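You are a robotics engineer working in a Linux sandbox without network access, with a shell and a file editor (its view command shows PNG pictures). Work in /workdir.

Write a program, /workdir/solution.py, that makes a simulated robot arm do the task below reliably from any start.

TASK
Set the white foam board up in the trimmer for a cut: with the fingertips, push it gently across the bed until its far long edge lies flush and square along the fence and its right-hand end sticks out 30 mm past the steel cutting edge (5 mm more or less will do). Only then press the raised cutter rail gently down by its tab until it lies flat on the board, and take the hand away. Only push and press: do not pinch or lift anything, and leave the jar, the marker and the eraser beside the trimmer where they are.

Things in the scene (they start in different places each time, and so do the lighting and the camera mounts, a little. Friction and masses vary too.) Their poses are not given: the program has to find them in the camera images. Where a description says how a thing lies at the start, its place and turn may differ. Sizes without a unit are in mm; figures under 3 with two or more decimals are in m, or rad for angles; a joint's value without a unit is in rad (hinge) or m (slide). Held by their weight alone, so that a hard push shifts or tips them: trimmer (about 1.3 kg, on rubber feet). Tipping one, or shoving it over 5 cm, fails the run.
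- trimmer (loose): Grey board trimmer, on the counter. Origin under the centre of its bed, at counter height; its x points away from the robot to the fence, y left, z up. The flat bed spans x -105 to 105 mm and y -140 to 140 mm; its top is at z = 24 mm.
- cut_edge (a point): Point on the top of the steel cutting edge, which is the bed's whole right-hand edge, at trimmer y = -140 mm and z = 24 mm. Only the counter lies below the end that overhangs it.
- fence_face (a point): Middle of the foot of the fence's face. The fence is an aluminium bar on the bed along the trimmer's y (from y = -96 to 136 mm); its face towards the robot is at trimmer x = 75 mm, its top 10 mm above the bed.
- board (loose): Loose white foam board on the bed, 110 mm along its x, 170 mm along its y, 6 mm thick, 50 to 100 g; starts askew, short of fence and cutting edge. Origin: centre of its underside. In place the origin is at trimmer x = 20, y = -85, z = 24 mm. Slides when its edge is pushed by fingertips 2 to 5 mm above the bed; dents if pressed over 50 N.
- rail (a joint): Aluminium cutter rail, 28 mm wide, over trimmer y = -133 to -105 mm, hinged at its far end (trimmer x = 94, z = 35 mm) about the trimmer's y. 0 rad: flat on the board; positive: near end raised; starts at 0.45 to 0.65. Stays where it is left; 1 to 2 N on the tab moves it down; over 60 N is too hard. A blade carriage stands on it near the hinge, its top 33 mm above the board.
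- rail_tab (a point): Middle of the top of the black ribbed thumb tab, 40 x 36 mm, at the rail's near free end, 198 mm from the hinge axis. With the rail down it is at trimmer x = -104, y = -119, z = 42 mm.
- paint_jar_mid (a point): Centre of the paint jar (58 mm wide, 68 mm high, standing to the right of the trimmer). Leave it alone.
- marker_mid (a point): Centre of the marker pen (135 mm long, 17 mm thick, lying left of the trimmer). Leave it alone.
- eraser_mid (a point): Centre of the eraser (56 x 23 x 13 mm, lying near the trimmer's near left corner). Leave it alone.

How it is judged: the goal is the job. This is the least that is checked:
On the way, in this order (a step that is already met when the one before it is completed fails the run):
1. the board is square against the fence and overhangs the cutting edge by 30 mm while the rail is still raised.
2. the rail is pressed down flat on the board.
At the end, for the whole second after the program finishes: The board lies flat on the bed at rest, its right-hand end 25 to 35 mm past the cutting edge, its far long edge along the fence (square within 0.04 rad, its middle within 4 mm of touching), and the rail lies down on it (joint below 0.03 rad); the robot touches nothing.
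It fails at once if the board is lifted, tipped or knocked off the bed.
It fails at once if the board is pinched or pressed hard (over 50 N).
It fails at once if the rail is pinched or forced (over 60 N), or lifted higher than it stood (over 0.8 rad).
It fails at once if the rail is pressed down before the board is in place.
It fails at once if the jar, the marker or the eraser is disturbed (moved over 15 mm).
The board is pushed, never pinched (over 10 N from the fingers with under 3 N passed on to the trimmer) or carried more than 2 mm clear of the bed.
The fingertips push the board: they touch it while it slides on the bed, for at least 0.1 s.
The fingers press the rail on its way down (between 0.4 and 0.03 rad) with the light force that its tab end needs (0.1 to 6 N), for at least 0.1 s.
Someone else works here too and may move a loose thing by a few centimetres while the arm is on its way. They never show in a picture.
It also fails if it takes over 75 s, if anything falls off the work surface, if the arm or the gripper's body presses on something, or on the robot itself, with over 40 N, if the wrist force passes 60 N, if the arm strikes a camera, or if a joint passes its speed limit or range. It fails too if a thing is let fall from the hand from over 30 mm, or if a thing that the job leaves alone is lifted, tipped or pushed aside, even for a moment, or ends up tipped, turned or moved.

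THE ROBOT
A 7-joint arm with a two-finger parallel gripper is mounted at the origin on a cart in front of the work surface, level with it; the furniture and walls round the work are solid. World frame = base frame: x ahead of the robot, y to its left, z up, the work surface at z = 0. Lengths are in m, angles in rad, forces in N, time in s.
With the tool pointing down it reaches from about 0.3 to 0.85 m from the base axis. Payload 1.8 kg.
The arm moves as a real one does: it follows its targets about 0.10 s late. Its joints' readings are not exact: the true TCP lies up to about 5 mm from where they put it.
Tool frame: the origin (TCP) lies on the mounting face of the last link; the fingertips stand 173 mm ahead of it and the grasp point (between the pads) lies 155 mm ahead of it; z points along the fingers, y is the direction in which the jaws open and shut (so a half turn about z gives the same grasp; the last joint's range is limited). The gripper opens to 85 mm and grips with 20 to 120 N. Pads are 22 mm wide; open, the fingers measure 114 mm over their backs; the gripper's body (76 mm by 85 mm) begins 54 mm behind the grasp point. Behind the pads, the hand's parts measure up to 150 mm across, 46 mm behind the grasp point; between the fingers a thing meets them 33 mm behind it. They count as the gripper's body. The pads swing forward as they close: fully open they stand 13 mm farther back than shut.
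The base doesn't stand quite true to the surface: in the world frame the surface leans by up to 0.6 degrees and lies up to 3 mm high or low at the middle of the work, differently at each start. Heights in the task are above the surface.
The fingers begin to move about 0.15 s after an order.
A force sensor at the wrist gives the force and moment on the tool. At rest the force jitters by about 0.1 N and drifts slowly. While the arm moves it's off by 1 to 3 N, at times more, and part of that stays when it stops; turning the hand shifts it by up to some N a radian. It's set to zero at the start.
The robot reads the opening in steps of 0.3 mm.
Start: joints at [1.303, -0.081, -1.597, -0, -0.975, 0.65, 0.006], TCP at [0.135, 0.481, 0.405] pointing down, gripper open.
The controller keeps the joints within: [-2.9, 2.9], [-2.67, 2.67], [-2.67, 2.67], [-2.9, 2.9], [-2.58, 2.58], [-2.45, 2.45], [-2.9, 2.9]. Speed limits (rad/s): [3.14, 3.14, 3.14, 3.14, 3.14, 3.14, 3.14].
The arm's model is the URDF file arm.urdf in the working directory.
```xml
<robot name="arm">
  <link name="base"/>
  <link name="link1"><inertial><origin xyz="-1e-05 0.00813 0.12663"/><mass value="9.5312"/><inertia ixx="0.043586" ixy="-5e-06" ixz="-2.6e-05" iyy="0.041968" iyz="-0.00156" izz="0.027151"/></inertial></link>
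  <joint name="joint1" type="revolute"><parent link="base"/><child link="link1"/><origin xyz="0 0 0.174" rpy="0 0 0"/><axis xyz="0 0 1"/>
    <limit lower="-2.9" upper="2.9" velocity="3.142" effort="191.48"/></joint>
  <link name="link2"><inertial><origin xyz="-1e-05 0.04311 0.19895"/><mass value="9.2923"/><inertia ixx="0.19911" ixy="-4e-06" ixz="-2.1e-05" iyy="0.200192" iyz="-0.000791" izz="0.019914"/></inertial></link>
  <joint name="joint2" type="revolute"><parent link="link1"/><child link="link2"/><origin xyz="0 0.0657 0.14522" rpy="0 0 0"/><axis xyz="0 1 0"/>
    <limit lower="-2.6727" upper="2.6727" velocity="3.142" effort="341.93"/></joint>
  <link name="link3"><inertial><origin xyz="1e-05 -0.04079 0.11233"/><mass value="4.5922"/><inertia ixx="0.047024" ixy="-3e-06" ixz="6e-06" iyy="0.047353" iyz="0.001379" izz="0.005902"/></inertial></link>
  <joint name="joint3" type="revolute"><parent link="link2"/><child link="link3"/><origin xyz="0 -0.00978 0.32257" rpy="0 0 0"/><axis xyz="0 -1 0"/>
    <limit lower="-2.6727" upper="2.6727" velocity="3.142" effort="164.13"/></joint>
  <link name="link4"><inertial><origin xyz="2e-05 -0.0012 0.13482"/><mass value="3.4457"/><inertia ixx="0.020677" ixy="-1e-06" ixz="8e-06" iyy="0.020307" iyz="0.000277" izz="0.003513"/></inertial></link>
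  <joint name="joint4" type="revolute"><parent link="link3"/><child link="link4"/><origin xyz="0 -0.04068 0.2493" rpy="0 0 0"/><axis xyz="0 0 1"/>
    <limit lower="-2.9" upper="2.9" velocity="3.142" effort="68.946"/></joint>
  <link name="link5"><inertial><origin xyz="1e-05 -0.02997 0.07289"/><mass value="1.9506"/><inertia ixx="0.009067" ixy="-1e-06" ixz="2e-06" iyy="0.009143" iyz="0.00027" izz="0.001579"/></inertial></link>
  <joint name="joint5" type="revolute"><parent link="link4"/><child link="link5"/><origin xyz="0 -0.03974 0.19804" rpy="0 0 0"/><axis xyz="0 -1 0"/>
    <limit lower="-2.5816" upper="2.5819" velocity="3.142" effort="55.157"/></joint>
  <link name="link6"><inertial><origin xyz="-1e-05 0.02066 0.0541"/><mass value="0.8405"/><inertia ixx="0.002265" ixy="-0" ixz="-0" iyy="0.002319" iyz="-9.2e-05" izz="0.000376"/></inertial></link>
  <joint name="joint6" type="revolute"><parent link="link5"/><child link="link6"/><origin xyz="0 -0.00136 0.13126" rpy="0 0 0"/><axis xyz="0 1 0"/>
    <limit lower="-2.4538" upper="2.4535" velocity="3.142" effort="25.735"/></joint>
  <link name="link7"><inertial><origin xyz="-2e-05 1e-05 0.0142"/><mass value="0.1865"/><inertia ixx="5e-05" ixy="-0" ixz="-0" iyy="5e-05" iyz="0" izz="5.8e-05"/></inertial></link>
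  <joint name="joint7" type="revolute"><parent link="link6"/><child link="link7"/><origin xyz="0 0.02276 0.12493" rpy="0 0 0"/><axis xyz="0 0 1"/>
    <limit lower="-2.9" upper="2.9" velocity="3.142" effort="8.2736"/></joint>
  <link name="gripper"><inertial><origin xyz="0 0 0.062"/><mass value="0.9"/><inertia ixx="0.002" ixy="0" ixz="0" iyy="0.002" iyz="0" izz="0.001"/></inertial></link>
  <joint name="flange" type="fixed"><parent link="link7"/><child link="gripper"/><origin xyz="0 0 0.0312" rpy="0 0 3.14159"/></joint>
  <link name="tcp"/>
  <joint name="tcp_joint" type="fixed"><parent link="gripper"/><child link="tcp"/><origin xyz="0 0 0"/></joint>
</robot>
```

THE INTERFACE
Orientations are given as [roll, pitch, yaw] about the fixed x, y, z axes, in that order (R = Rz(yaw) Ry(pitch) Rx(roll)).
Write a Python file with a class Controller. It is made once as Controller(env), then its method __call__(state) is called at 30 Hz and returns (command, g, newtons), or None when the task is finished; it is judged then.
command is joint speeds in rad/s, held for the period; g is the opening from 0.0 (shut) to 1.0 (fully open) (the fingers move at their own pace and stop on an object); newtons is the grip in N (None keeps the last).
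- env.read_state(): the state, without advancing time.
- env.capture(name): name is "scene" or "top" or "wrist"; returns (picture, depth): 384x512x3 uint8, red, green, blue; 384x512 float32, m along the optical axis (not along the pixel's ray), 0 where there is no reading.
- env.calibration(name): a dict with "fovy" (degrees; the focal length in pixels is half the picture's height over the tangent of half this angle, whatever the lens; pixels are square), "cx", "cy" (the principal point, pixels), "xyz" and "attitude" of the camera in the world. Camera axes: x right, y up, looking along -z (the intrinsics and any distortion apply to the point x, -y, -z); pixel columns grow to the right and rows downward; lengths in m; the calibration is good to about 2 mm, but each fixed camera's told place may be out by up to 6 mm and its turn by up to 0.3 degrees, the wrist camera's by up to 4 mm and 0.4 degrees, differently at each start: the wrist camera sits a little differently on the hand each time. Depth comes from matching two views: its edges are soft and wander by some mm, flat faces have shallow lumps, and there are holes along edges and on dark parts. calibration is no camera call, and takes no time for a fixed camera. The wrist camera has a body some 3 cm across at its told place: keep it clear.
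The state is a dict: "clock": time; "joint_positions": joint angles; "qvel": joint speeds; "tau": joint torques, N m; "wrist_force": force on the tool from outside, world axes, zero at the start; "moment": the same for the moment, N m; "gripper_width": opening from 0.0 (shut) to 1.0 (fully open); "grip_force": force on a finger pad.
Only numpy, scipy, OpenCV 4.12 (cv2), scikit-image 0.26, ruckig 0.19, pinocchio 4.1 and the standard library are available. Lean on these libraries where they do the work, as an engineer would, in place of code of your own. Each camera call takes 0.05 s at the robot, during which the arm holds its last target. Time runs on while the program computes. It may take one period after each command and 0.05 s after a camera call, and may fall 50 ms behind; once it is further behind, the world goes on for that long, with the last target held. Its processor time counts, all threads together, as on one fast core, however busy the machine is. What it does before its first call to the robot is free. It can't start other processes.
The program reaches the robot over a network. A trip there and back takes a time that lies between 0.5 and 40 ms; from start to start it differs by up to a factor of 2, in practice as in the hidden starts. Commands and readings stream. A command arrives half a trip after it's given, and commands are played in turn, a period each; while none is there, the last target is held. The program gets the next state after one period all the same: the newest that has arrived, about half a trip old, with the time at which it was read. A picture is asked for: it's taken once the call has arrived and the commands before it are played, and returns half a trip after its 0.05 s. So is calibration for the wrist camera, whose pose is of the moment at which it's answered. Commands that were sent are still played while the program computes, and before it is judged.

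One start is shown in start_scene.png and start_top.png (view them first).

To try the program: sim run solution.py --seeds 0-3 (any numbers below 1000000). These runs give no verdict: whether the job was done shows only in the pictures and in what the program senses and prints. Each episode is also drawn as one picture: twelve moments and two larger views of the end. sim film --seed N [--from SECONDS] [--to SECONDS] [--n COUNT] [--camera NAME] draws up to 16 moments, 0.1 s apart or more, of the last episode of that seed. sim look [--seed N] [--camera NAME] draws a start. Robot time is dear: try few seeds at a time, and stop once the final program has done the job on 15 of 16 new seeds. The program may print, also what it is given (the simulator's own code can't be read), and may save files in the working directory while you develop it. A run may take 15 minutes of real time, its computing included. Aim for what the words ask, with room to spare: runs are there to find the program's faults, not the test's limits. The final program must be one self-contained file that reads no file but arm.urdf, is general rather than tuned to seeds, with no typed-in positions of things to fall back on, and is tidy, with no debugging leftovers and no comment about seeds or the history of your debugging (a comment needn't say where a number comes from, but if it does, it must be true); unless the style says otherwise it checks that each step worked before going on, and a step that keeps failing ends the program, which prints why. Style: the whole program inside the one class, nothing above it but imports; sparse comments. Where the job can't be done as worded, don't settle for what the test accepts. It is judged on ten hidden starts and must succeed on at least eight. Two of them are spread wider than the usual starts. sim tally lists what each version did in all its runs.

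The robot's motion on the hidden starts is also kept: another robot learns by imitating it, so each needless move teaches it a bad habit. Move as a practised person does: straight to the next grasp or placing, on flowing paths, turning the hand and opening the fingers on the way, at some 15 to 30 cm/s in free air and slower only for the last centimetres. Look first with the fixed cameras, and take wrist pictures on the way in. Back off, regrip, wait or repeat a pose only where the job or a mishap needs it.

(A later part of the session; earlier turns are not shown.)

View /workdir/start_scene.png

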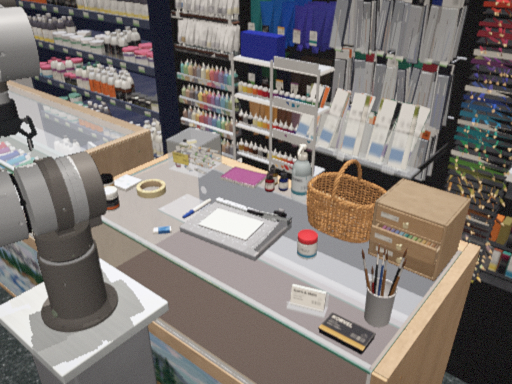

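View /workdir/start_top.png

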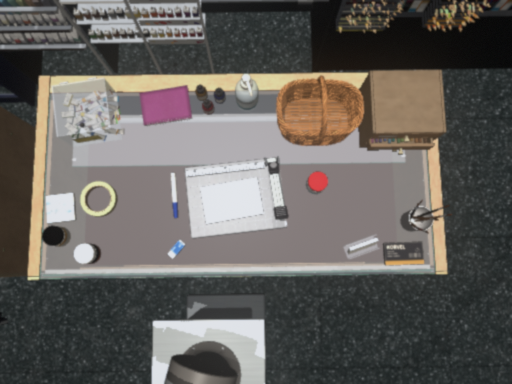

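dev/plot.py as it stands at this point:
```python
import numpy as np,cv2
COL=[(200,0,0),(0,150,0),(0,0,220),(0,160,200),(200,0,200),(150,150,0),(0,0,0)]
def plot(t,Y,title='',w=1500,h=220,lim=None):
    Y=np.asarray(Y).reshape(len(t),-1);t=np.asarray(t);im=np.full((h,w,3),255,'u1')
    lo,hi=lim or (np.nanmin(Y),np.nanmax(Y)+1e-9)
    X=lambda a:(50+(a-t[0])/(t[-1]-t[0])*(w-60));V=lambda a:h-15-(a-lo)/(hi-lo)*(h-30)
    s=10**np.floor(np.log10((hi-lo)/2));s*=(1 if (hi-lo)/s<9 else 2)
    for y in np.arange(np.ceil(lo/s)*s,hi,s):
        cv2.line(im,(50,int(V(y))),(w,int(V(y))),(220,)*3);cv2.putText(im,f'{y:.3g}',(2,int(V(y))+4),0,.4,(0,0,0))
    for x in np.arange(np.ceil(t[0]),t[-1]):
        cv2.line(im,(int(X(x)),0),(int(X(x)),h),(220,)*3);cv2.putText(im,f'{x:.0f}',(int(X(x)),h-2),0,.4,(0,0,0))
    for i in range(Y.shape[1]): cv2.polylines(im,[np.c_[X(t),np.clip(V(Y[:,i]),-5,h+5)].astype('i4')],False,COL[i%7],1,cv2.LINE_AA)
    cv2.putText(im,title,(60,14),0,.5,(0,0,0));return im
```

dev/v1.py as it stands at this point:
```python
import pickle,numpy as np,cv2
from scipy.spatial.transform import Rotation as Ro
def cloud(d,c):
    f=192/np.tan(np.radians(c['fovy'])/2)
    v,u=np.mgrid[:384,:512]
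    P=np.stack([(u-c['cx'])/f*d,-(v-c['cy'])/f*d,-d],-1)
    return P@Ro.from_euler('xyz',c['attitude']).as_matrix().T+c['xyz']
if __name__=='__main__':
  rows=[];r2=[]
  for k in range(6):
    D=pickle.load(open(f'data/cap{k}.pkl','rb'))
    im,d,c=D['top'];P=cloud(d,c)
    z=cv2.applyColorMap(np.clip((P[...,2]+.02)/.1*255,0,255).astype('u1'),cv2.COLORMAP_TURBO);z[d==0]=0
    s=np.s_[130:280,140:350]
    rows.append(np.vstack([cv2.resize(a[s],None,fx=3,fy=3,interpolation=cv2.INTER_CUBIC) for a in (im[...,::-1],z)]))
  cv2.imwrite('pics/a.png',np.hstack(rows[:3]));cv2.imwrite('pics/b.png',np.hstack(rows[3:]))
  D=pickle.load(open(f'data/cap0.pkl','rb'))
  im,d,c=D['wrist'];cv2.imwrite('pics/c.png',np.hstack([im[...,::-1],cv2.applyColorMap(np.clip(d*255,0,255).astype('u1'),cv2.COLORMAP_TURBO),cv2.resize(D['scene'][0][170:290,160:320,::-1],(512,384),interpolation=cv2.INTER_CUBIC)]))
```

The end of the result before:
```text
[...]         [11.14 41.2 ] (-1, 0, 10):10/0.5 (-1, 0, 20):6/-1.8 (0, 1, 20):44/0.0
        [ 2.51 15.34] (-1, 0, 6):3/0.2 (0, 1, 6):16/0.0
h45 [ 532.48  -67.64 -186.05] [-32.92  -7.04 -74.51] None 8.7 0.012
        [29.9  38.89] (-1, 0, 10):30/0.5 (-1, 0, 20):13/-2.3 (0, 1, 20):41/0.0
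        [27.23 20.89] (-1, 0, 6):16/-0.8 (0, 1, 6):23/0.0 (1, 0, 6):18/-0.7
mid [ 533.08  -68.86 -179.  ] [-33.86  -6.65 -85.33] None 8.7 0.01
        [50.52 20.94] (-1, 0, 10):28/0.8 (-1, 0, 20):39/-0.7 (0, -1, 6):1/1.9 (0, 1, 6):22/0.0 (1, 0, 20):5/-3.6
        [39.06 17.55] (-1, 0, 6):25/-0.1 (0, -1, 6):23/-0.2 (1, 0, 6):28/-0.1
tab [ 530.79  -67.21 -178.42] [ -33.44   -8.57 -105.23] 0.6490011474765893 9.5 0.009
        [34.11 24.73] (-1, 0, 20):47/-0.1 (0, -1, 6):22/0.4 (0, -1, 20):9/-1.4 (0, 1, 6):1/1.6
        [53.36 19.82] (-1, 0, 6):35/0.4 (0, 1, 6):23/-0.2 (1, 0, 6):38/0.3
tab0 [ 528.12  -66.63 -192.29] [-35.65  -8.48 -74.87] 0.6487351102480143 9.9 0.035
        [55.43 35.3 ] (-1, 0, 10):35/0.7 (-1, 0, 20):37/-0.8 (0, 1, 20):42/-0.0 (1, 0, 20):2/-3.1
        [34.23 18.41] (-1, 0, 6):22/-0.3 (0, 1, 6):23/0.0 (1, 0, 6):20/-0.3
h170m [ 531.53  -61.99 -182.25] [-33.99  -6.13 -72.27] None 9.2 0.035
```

```bash
cd /workdir; cat > dev/tail.py <<'E'


import pickle, time, os
_Base=Controller
class _Env:
    def __init__(s,e,c): s.e=e;s.c=c;s.pics=[]
    def read_state(s): return s.e.read_state()
    def calibration(s,n): return s.e.calibration(n)
    def capture(s,n):
        im,d=s.e.capture(n);s.pics.append(dict(n=n,im=im,d=d.copy(),st=s.c.state));return im,d
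class Controller(_Base):
    def __init__(s,env):
        np.set_printoptions(precision=1,suppress=True,linewidth=200)
        s.E=_Env(env,s);super().__init__(s.E);s.L=[];s.pend=False
    def make_view(s,depth,lens,camera):
        v=_Base.make_view(depth,lens,camera);s.E.pics[-1].update(eye=v.eye,proj=v.projection,lens=lens,cam=camera.homogeneous);s.pend=True;return v
    def fit(s,*a,**k):
        r=super().fit(*a,**k);s.E.pics[-1].setdefault('seen',[]).append(r[1]);return r
    def __call__(s,st):
        r=super().__call__(st)
        if s.pend and hasattr(s,'board'):
            s.pend=False;p=s.E.pics[-1];p.update(T=s.trimmer.copy(),B=s.board.copy(),rail=s.rail)
            print(f"{st['clock']:.2f}",p['n'],'T',s.trimmer*1000,'B',s.board_on_bed()*1000,'rail',s.rail and round(s.rail,3),'zero %.1f rise %.1f'%(s.zero*1000,s.mount_rise*1000),'hand',s.local(s.trimmer,s.measured())*1000,*p.get('seen',[]))
        if hasattr(s,'board'):
            m=s.measured();s.L.append(dict(t=st['clock'],st=st,pose=s.pose.copy(),m=m,zero=s.zero,T=s.trimmer.copy(),drop=s.retraction(min(st['gripper_width'],1)),exp=s.expected.copy(),q=s.q.copy(),cmd=None if r is None else r[0]))
        if r is None:
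            im,d=s.E.e.capture('top')
            name='data/run_%d.pkl'%(s.L[0]['T'][0]*1e3+int(s.L[0]['st']['tau'][0]*1e6)%1000*1000);print(name)
            pickle.dump(dict(L=s.L,pics=s.E.pics,top=im),open(name,'wb'))
        return r
E
cat > dev/go.sh <<'E'
cd /workdir; cat solution.py dev/tail.py > dev/dbg.py; sim run dev/dbg.py --seeds $1 | tee data/last.txt
E
cat > dev/show.py <<'E'
import pickle,numpy as np,cv2,sys
from plot import plot
D=pickle.load(open(sys.argv[1],'rb'));L=D['L'];t=np.array([l['t'] for l in L])
G=lambda f:np.array([f(l) for l in L])
def loc(l,p):
    T=L[-1]['T'];c,s=np.cos(T[2]),np.sin(T[2]);d=p[:2]-T[:2];return np.r_[c*d[0]+s*d[1],-s*d[0]+c*d[1],p[2]-l['zero']]*1000
m=G(lambda l:loc(l,l['m']));p=G(lambda l:loc(l,l['pose']));dr=G(lambda l:l['drop'])*1000
sp=np.r_[0,np.linalg.norm(np.diff(m,axis=0),axis=1)/np.diff(t)]
ims=[plot(t,np.c_[m,p],'xyz',lim=(-130,200),h=300),plot(t,np.c_[m[:,2]+dr-24,p[:,2]+dr-24],'tip height',lim=(-4,20),h=260),plot(t,G(lambda l:l['st']['wrist_force']),'F'),plot(t,sp,'speed',h=160),plot(t,G(lambda l:(l['st']['joint_positions']-l['exp'])*1000),'jerr',h=200)]
cv2.imwrite('pics/a.png',np.vstack(ims))
out=[]
for q in D['pics']:
    im=cv2.resize(q['im'][...,::-1],None,fx=1.3,fy=1.3,interpolation=cv2.INTER_CUBIC)
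    def draw(F,pts,col):
        c,s=np.cos(F[2]),np.sin(F[2]);pts=np.array(pts,float);pts=np.vstack([np.linspace(pts[i-1],pts[i],14) for i in range(len(pts))])
        W=np.c_[F[0]+c*pts[:,0]-s*pts[:,1],F[1]+s*pts[:,0]+c*pts[:,1],pts[:,2]];u=(W-q['eye'])@q['proj'].T
        for a in (u[:,:2]/u[:,2:]+.5)*1.3-.5: cv2.circle(im,tuple(np.round(a*8).astype(int)),8,col,-1,cv2.LINE_AA,3)
    if 'T' in q:
        R=lambda x0,x1,y0,y1,z:[(x0,y0,z),(x1,y0,z),(x1,y1,z),(x0,y1,z)]
        draw(q['T'],R(-.105,.105,-.14,.14,.024),(0,255,0));draw(q['T'],R(.075,.075,-.096,.136,.034),(255,0,0));draw(q['B'],R(-.055,.055,-.085,.085,.03),(0,0,255))
    out.append(im)
while len(out)%3: out.append(out[0]*0)
cv2.imwrite('pics/b.png',np.vstack([np.hstack(out[i:i+3]) for i in range(0,len(out),3)]))
E
bash dev/go.sh 10; python dev/show.py $(grep -o 'data/run.*pkl' data/last.txt|tail -1)
```

View /workdir/pics/a.png

View /workdir/pics/b.png

```text
seed 10: ran (16.62 s, 0.05 s of it while the program computed)
  peaks (forces smoothed over 0.04 s; joint_speed as a share of its limit): {'wrist_N': 40.54, 'joint_speed': 0.28}
  printed:
    0.00 top T [ 510.  -48. -150.] B [-11.9  -1.8 150. ] rail 0.536 zero 0.0 rise 0.0 hand [-452.5  463.1 1447. ]
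    2.60 wrist T [ 506.2  -40.1 -132.7] B [-9.1 -8.3 99.6] rail 0.536 zero 10.1 rise 10.1 hand [-93.9  34.5   3.1] [59.3 47.8] [30.1 38.3]
    4.30 wrist T [ 508.3  -40.4 -132.6] B [-10.5  -8.6 105.7] rail 0.536 zero 11.9 rise 10.2 hand [-92.   -7.8  -1.1] [35.2  0. ] [34.9 12.2]
    5.80 wrist T [ 508.3  -40.4 -132.6] B [  9.   -8.5 120.1] rail 0.536 zero 11.9 rise 10.3 hand [-72.1  -8.6  -2.7] [34.9 12.4]
    8.50 wrist T [ 508.1  -42.1 -116.9] B [ 13.4 -14.6 144. ] rail 0.536 zero 11.9 rise 9.7 hand [-16.8  72.4 -16.2] [ 0.  28.9] [45.6 13.4]
    11.74 wrist T [ 508.2  -41.  -116.2] B [ 24.7 -84.  251.4] rail 0.638 zero 11.9 rise 10.9 hand [ -72.2 -117.    -1.9] [ 0.  18.5] [11.3 28.7]
    15.18 wrist T [508.1 -41.5 -83.3] B [ 24.1 -83.4 234.9] rail 0.02 zero 11.9 rise 10.7 hand [-106.4 -115.4  -32.9] [ 0.  28.3] [25.5 16.2]
    data/run_832510.pkl
seed 10 drawn, picture: /workdir/pics/film_10_10.png
1 run
```

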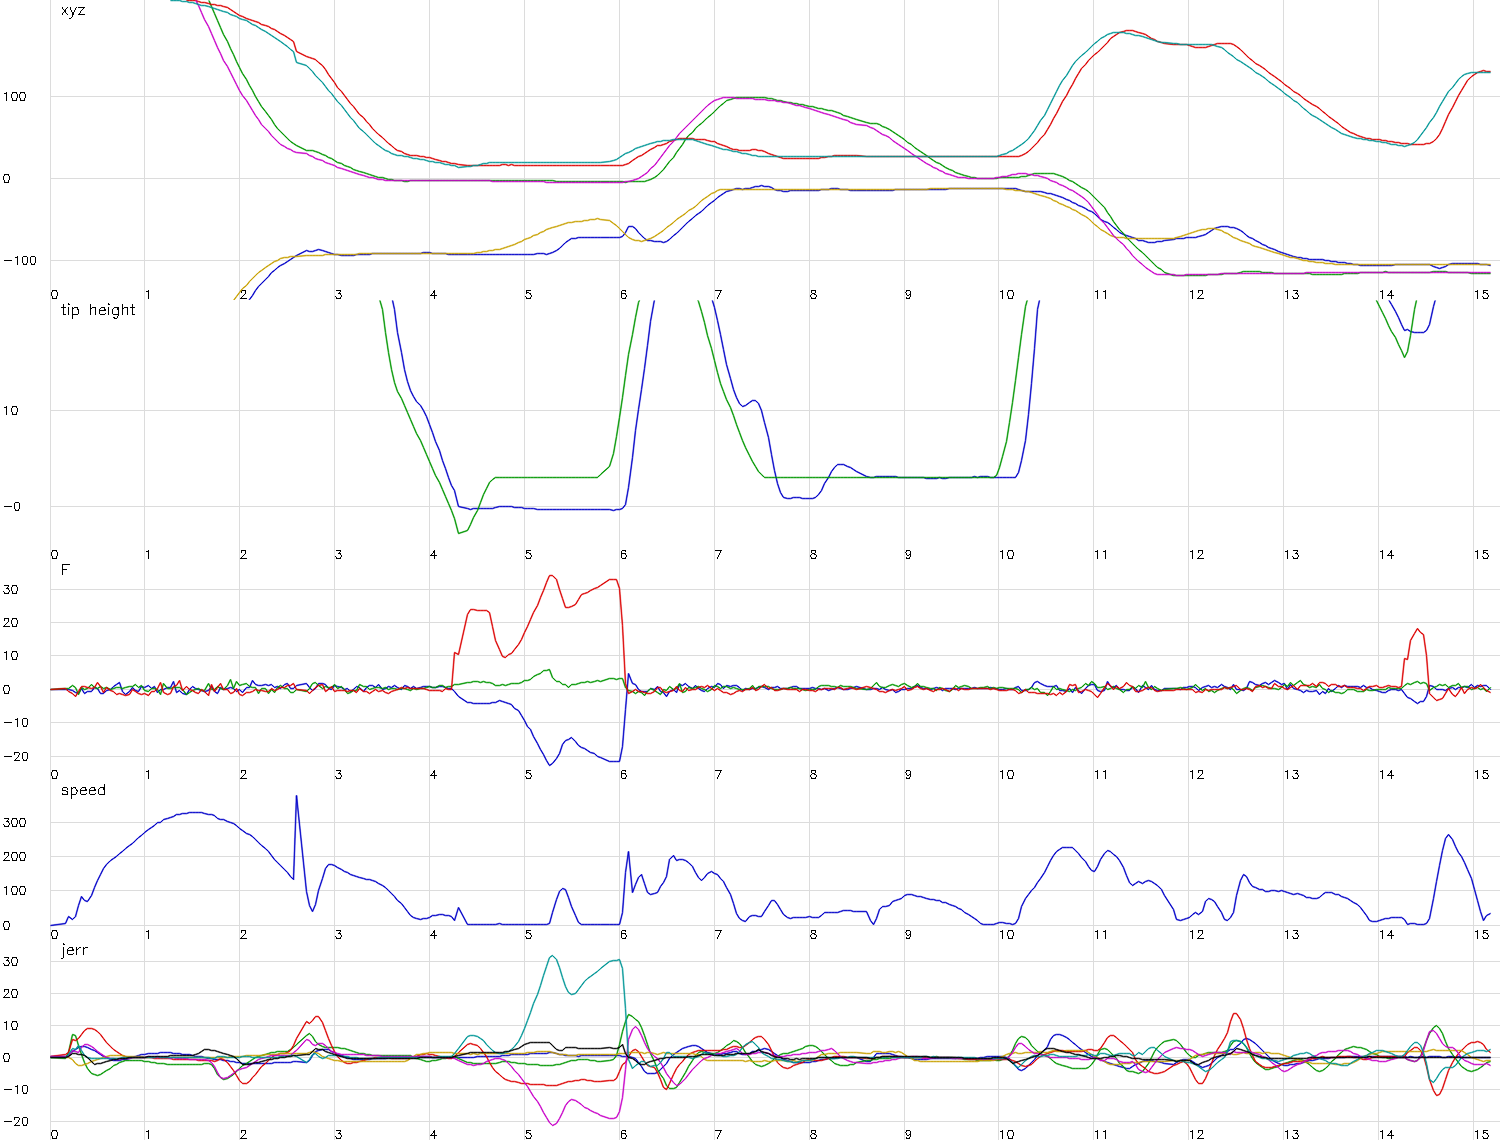

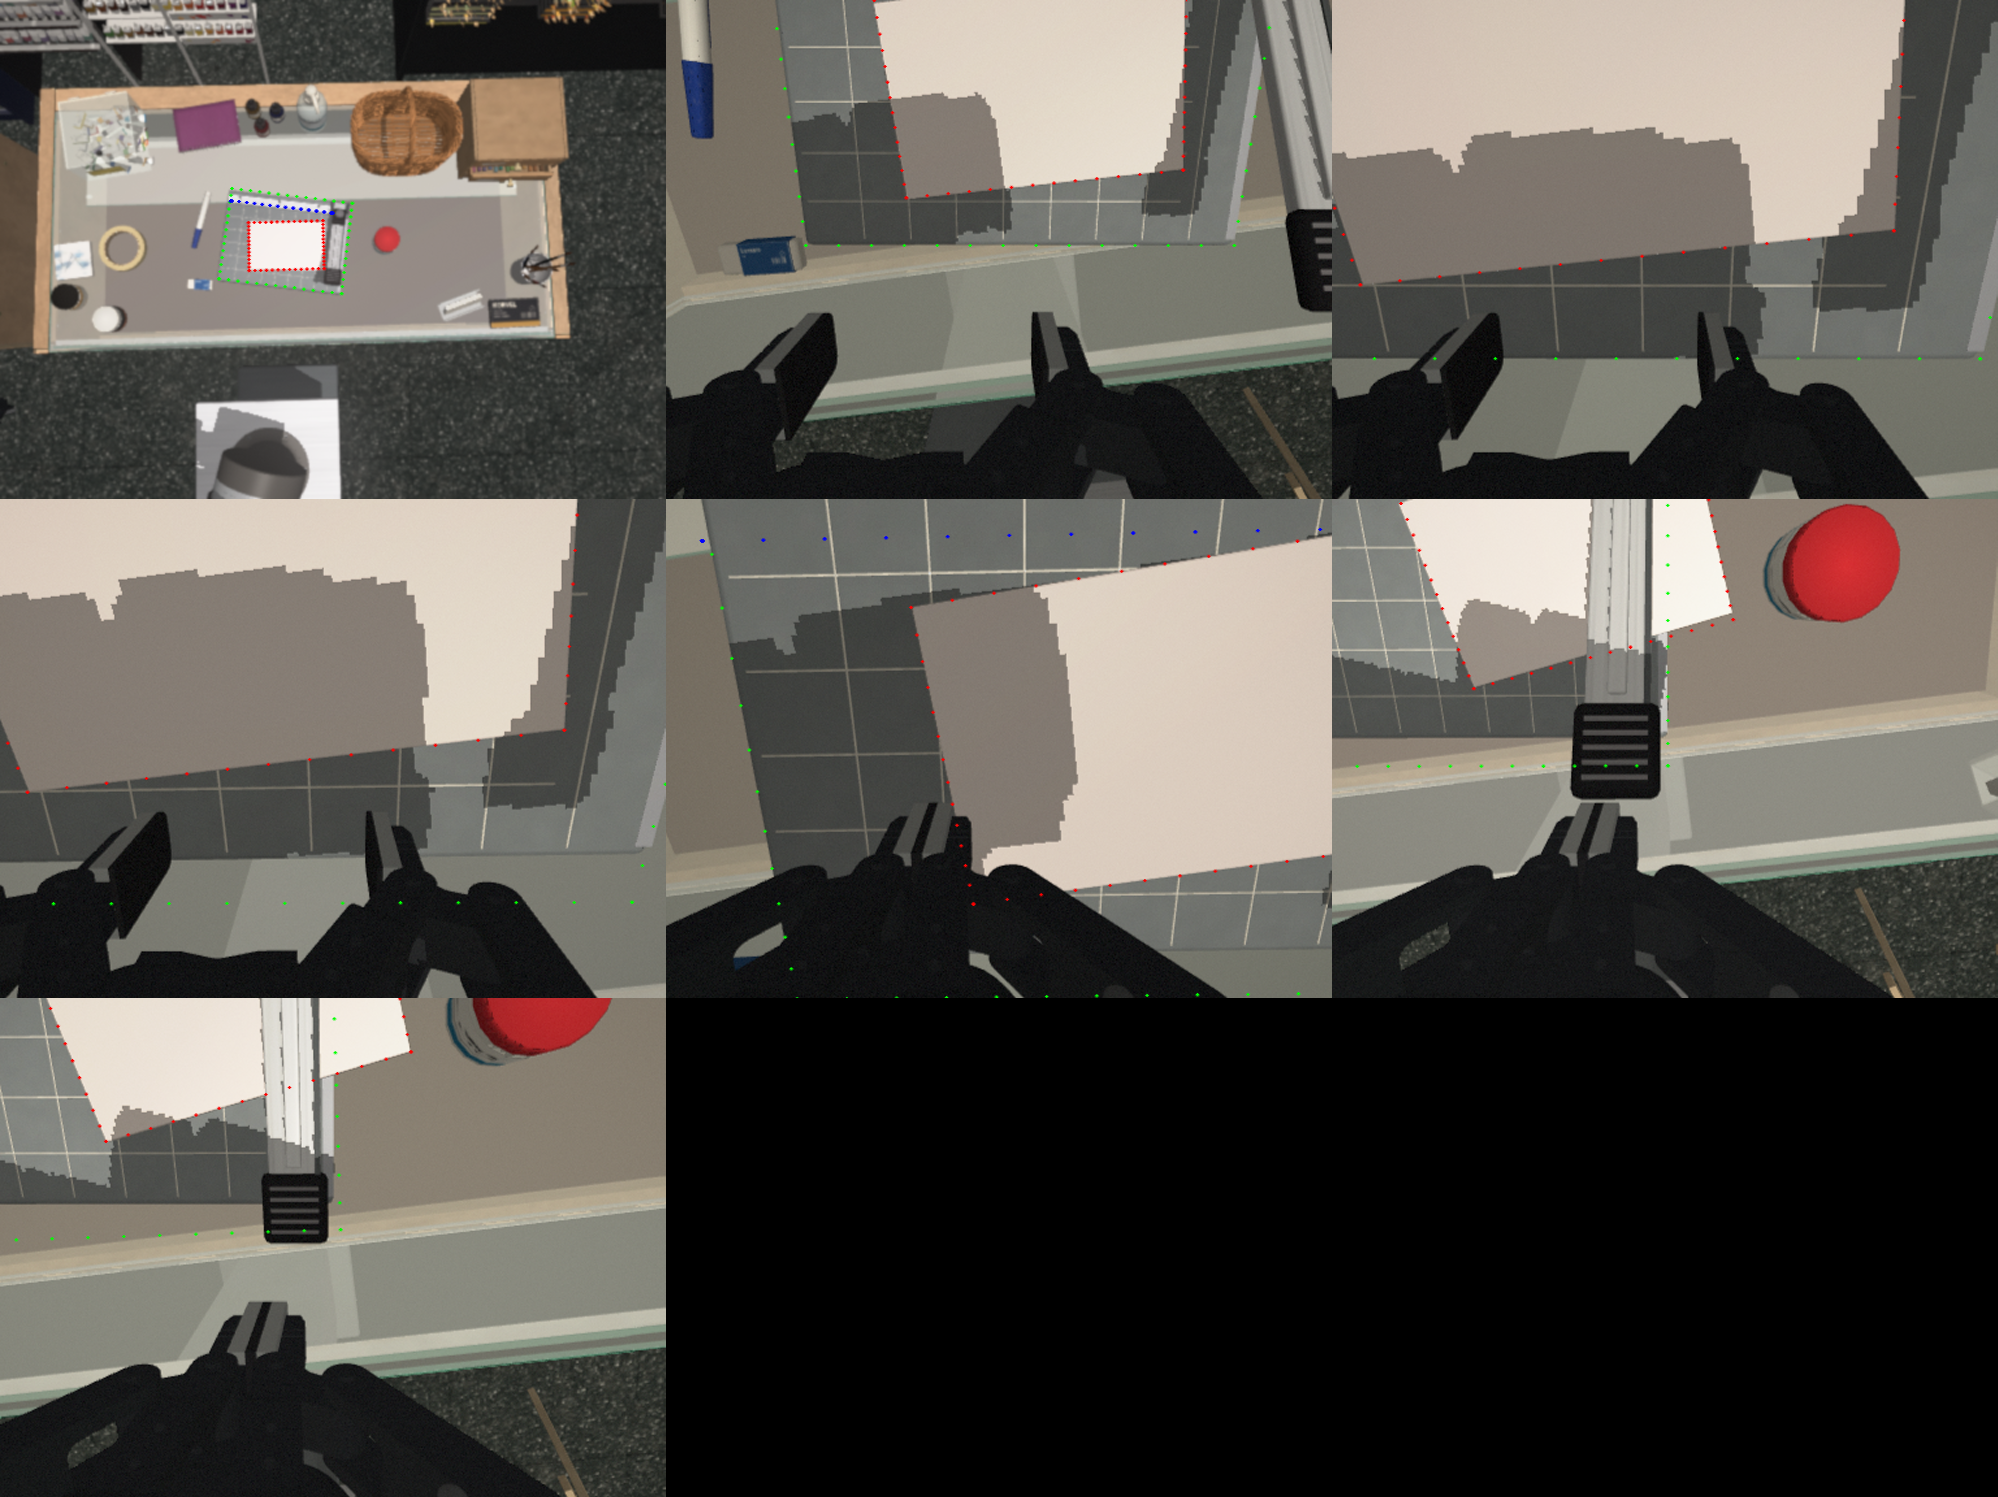

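```bash
cd /workdir; cat > dev/id.py <<'E'
import pickle,numpy as np,cv2,glob,pinocchio as pin
from plot import plot
from scipy.signal import lfilter
np.set_printoptions(precision=2,suppress=True,linewidth=160)
m=pin.buildModelFromUrdf('arm.urdf');d=m.createData()
for fn in sorted(glob.glob('data/ex1*'))+['data/run_832510.pkl']:
    D=pickle.load(open(fn,'rb'))
    if 'log' in D: S=[l[0] for l in D['log']];c=np.array([l[1] for l in D['log']])
    else: S=[l['st'] for l in D['L'][:-1]];c=S[0]['joint_positions']+np.cumsum([l['cmd'] for l in D['L'][:-1]],0)/30
    t,q,v,tau,F=[np.array([s[k] for s in S]) for k in('clock','joint_positions','qvel','tau','wrist_force')]
    a=np.gradient(v,t,axis=0);fr=tau-np.array([pin.rnea(m,d,*x).copy() for x in zip(q,v,a)]);g=np.array([pin.computeGeneralizedGravity(m,d,x).copy() for x in q])
    tt=np.arange(0,t[-1],1/300);tc=np.r_[t[1:]-1/30,t[-1]]
    kt=np.c_[tc,tc+1/30-1e-6].ravel();kc=np.stack([np.vstack([q[0],c[:-1]]),c],1).reshape(-1,7)
    out=[]
    for j in range(7):
        k=(abs(v[:,j])>.02)&(np.linalg.norm(F,axis=1)<4)
        if k.sum()<10: out.append('-');continue
        co=np.linalg.lstsq(np.c_[np.sign(v[k,j]),v[k,j],np.ones(k.sum())],fr[k,j],rcond=None)[0]
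        best=None
        for dl in np.arange(0.02,.11,.005):
            u=np.interp(t-dl,kt,kc[:,j]);ud=(np.interp(t-dl+.01,kt,kc[:,j])-np.interp(t-dl-.01,kt,kc[:,j]))/.02
            e=u-q[:,j];A=np.c_[np.diff(e),np.diff(v[:,j]),np.diff(ud),((e[1:]+e[:-1])/2-np.median(e))*np.diff(t)];y=np.diff(tau[:,j]-g[:,j]);kk=np.diff(t)<.04
            w=np.linalg.lstsq(A[kk],y[kk],rcond=None)[0];r=np.std((y-A@w)[kk])
            if best is None or r<best[0]: best=(r,dl,w)
        print(j+1,'fric',co,'servo',round(best[0],2),round(best[1],3),best[2],'band',round(co[0]/best[2][0]*1000,1))
    print()
ims=[plot(t,np.c_[fr[:,j],(c[:,j]-q[:,j])*300,np.sign(v[:,j])*(abs(v[:,j])>.008)*3],str(j+1),lim=(-l,l)) for j,l in((0,20),(1,25),(2,20),(4,6),(5,4))]
cv2.imwrite('pics/a.png',np.vstack(ims))
E
python dev/id.py
```

```text
1 fric [7.97 5.73 0.09] servo 0.77 0.1 [ 304.94  -78.23   88.58 -874.53] band 26.1
2 fric [14.47 11.95  0.36] servo 1.19 0.06 [3445.18 -174.51   33.96 1154.78] band 4.2
3 fric [ 9.31  7.09 -0.09] servo 0.76 0.065 [1497.11  -70.84   41.9   840.14] band 6.2
5 fric [ 2.45  1.28 -0.05] servo 0.14 0.09 [647.2  -15.87   8.61 246.29] band 3.8
6 fric [0.94 0.37 0.02] servo 0.07 0.09 [277.45  -3.52   1.95 177.32] band 3.4
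7 fric [ 0.36  0.11 -0.  ] servo 0.04 0.02 [10.71 -0.99  0.19  1.65] band 33.5

1 fric [ 7.91  5.87 -0.22] servo 0.82 0.035 [1565.98  -56.95  -35.25 -145.86] band 5.0
2 fric [14.89 10.06  0.53] servo 1.18 0.06 [3425.03 -171.34   61.75 1335.21] band 4.3
3 fric [8.94 9.72 0.08] servo 0.74 0.065 [1254.06  -69.6    56.42  854.55] band 7.1
5 fric [ 2.5   0.93 -0.01] servo 0.14 0.09 [694.12 -15.07  10.74 301.  ] band 3.6
6 fric [0.93 0.41 0.  ] servo 0.08 0.035 [238.7   -3.92  -7.2   36.45] band 3.9
7 fric [ 0.36  0.11 -0.  ] servo 0.04 0.02 [18.99 -1.53  0.09  1.89] band 18.8

1 fric [7.99 5.69 0.03] servo 0.84 0.1 [ 609.39  -72.02   77.7  -852.28] band 13.1
2 fric [14.52 12.24  0.46] servo 1.23 0.055 [3508.06 -171.44    9.27  984.29] band 4.1
3 fric [9.03 8.93 0.06] servo 0.77 0.065 [1498.23  -69.14   37.07  742.96] band 6.0
5 fric [ 2.47  1.23 -0.05] servo 0.14 0.09 [662.54 -15.56   7.89 235.09] band 3.7
6 fric [0.93 0.44 0.02] servo 0.08 0.09 [278.99  -2.37   1.13 160.69] band 3.3
7 fric [ 0.36  0.1  -0.  ] servo 0.04 0.02 [ 6.81 -0.77  0.33  1.79] band 53.5

1 fric [ 8.03  5.38 -0.23] servo 0.7 0.03 [1855.2   -80.75  -41.1    28.64] band 4.3
2 fric [14.4  10.13  1.06] servo 2.04 0.04 [3063.8  -148.9    -8.55  668.5 ] band 4.7
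3 fric [9.09 7.65 0.08] servo 1.17 0.06 [1284.11  -52.34   34.75  560.15] band 7.1
4 fric [ 2.92 -4.67 -0.01] servo 0.11 0.04 [ 680.52   -9.13   -8.6  2468.52] band 4.3
5 fric [2.26 2.64 0.08] servo 0.26 0.085 [504.3   -5.35   1.34 -19.15] band 4.5
6 fric [ 0.82  1.14 -0.04] servo 0.18 0.035 [236.78  -0.64  -7.34   5.09] band 3.5
7 fric [0.36 0.1  0.  ] servo 0.06 0.09 [140.93   0.19   0.23  52.37] band 2.6
```

```bash
cd /workdir; cat > dev/id2.py <<'E'
import pickle,numpy as np,cv2,glob,pinocchio as pin
from plot import plot
from scipy.signal import lfilter
m=pin.buildModelFromUrdf('arm.urdf');d=m.createData()
D=pickle.load(open('data/ex1_5222.pkl','rb'))
S=[l[0] for l in D['log']];c=np.array([l[1] for l in D['log']])
t,q,v,tau,F=[np.array([s[k] for s in S]) for k in('clock','joint_positions','qvel','tau','wrist_force')]
g=np.array([pin.computeGeneralizedGravity(m,d,x).copy() for x in q])
tt=np.arange(0,t[-1],1/300);tc=np.r_[t[1:]-1/30,t[-1]]
c=c-q[0]+np.array([1.303,-.081,-1.597,0,-.975,.65,.006])
kt=np.c_[tc,tc+1/30-1e-6].ravel();kc=np.stack([np.vstack([c[0],c[:-1]]),c],1).reshape(-1,7)
u=np.array([np.interp(tt-.0645,kt,kc[:,j]) for j in range(7)]).T
a=np.exp(-1/300/.051);y=lfilter([1-a],[1,-a],u-u[0],axis=0)+u[0];y=np.array([np.interp(t,tt,y[:,j]) for j in range(7)]).T
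ims=[]
for j,kp,l in((0,2000,20),(1,3500,40),(2,1500,25),(4,680,7),(5,280,3)):
    e=(y-q)[:,j];ims.append(plot(t,np.c_[tau[:,j]-g[:,j],e*kp,tau[:,j]-g[:,j]-e*kp,np.clip(v[:,j]*2,-.9,.9)*l],f'j{j+1} blue tau-g, green kp e, red rest, yellow v',lim=(-l,l),w=1900,h=250))
cv2.imwrite('pics/a.png',np.vstack(ims))
E
python dev/id2.py
```

View /workdir/pics/a.png

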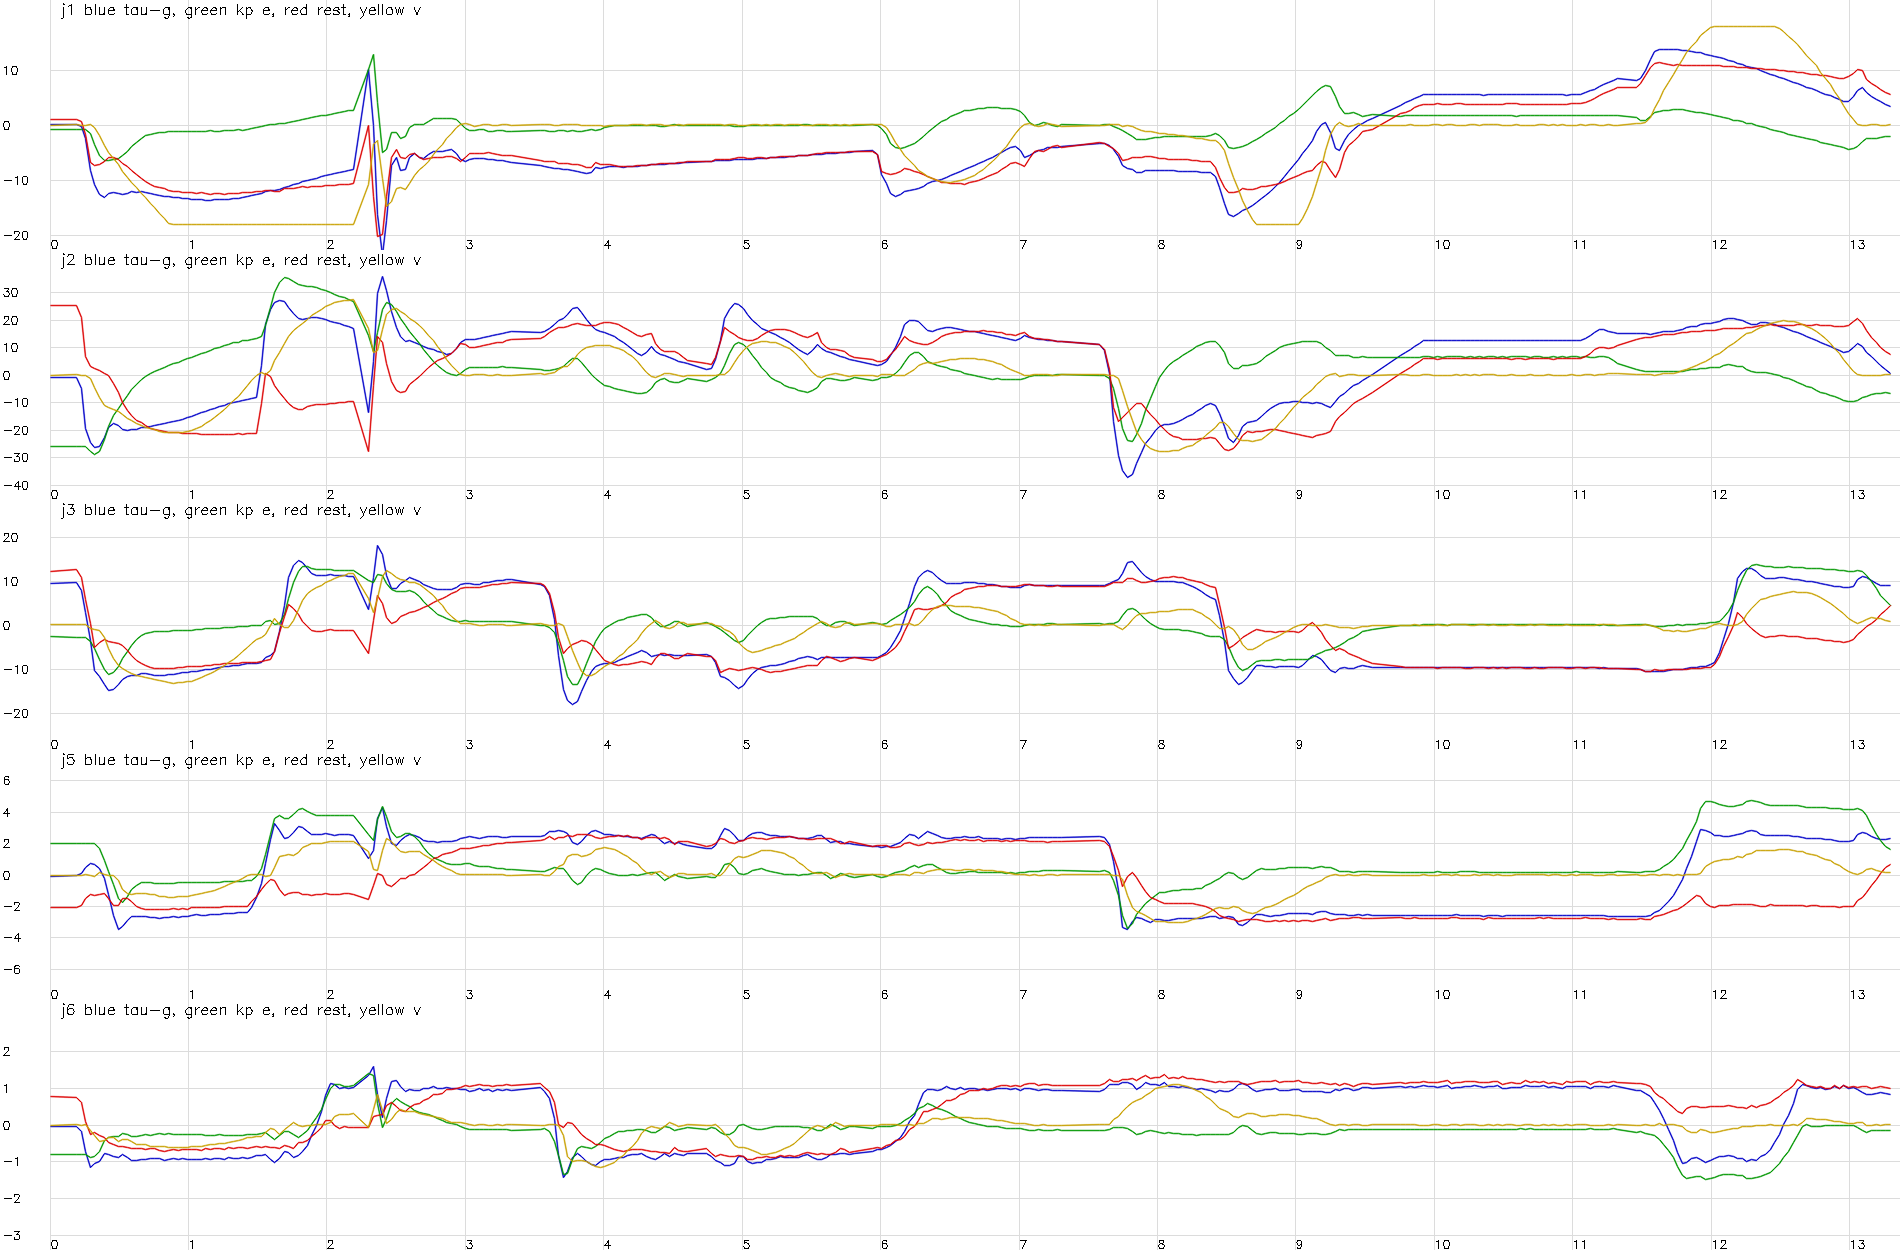

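```bash
cd /workdir; cat > dev/f1.py <<'E'
import pickle,numpy as np,cv2,glob,pinocchio as pin
from v1 import cloud
m=pin.buildModelFromUrdf('arm.urdf');d=m.createData();f=m.getFrameId('tcp')
rows=[]
for fn in sorted(glob.glob('data/ex1*')):
    D=pickle.load(open(fn,'rb'));p=[p for p in D['pics'] if p['tag']=='h170' and p['n']=='wrist'][0]
    pin.framesForwardKinematics(m,d,p['e']['joint_positions']);T=d.oMf[f]
    P=(cloud(p['d'],p['c'])-T.translation)@T.rotation*1000;k=(p['d']>0)&(P[...,2]<200)&(P[...,2]>115)&(abs(P[...,0])<30)
    Q=P[k];ims=[]
    for a,b,sel in((0,2,Q[:,1]>0),(0,2,Q[:,1]<0),(1,2,Q[:,0]>-99)):
        w=300 if a==0 else 600;im=np.full((400,w,3),255,'u1')
        for g in range(120,200,10): im[(g-115)*5%400]=220
        for g in range(-50,60,10): im[:,(w//2+g*5)%w]=220
        for q in Q[sel]: im[int(np.clip((q[b]-115)*5,0,399)),int(np.clip(w/2+q[a]*5,0,w-1))]=0
        ims.append(im)
    s=np.s_[220:320,70:330]
    z=cv2.applyColorMap(np.clip((p['d']-.11)/.06*255,0,255).astype('u1'),cv2.COLORMAP_TURBO);z[p['d']==0]=0
    ims.append(np.vstack([cv2.resize(a[s],(520,200),interpolation=0) for a in(p['im'][...,::-1],z)]))
    rows.append(np.hstack(ims));print(p['e']['gripper_width'])
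cv2.imwrite('pics/a.png',np.vstack(rows))
E
python dev/f1.py
```

View /workdir/pics/a.png

```text
0.7490983606557376
0.7490983606557376
0.7490983606557376
```

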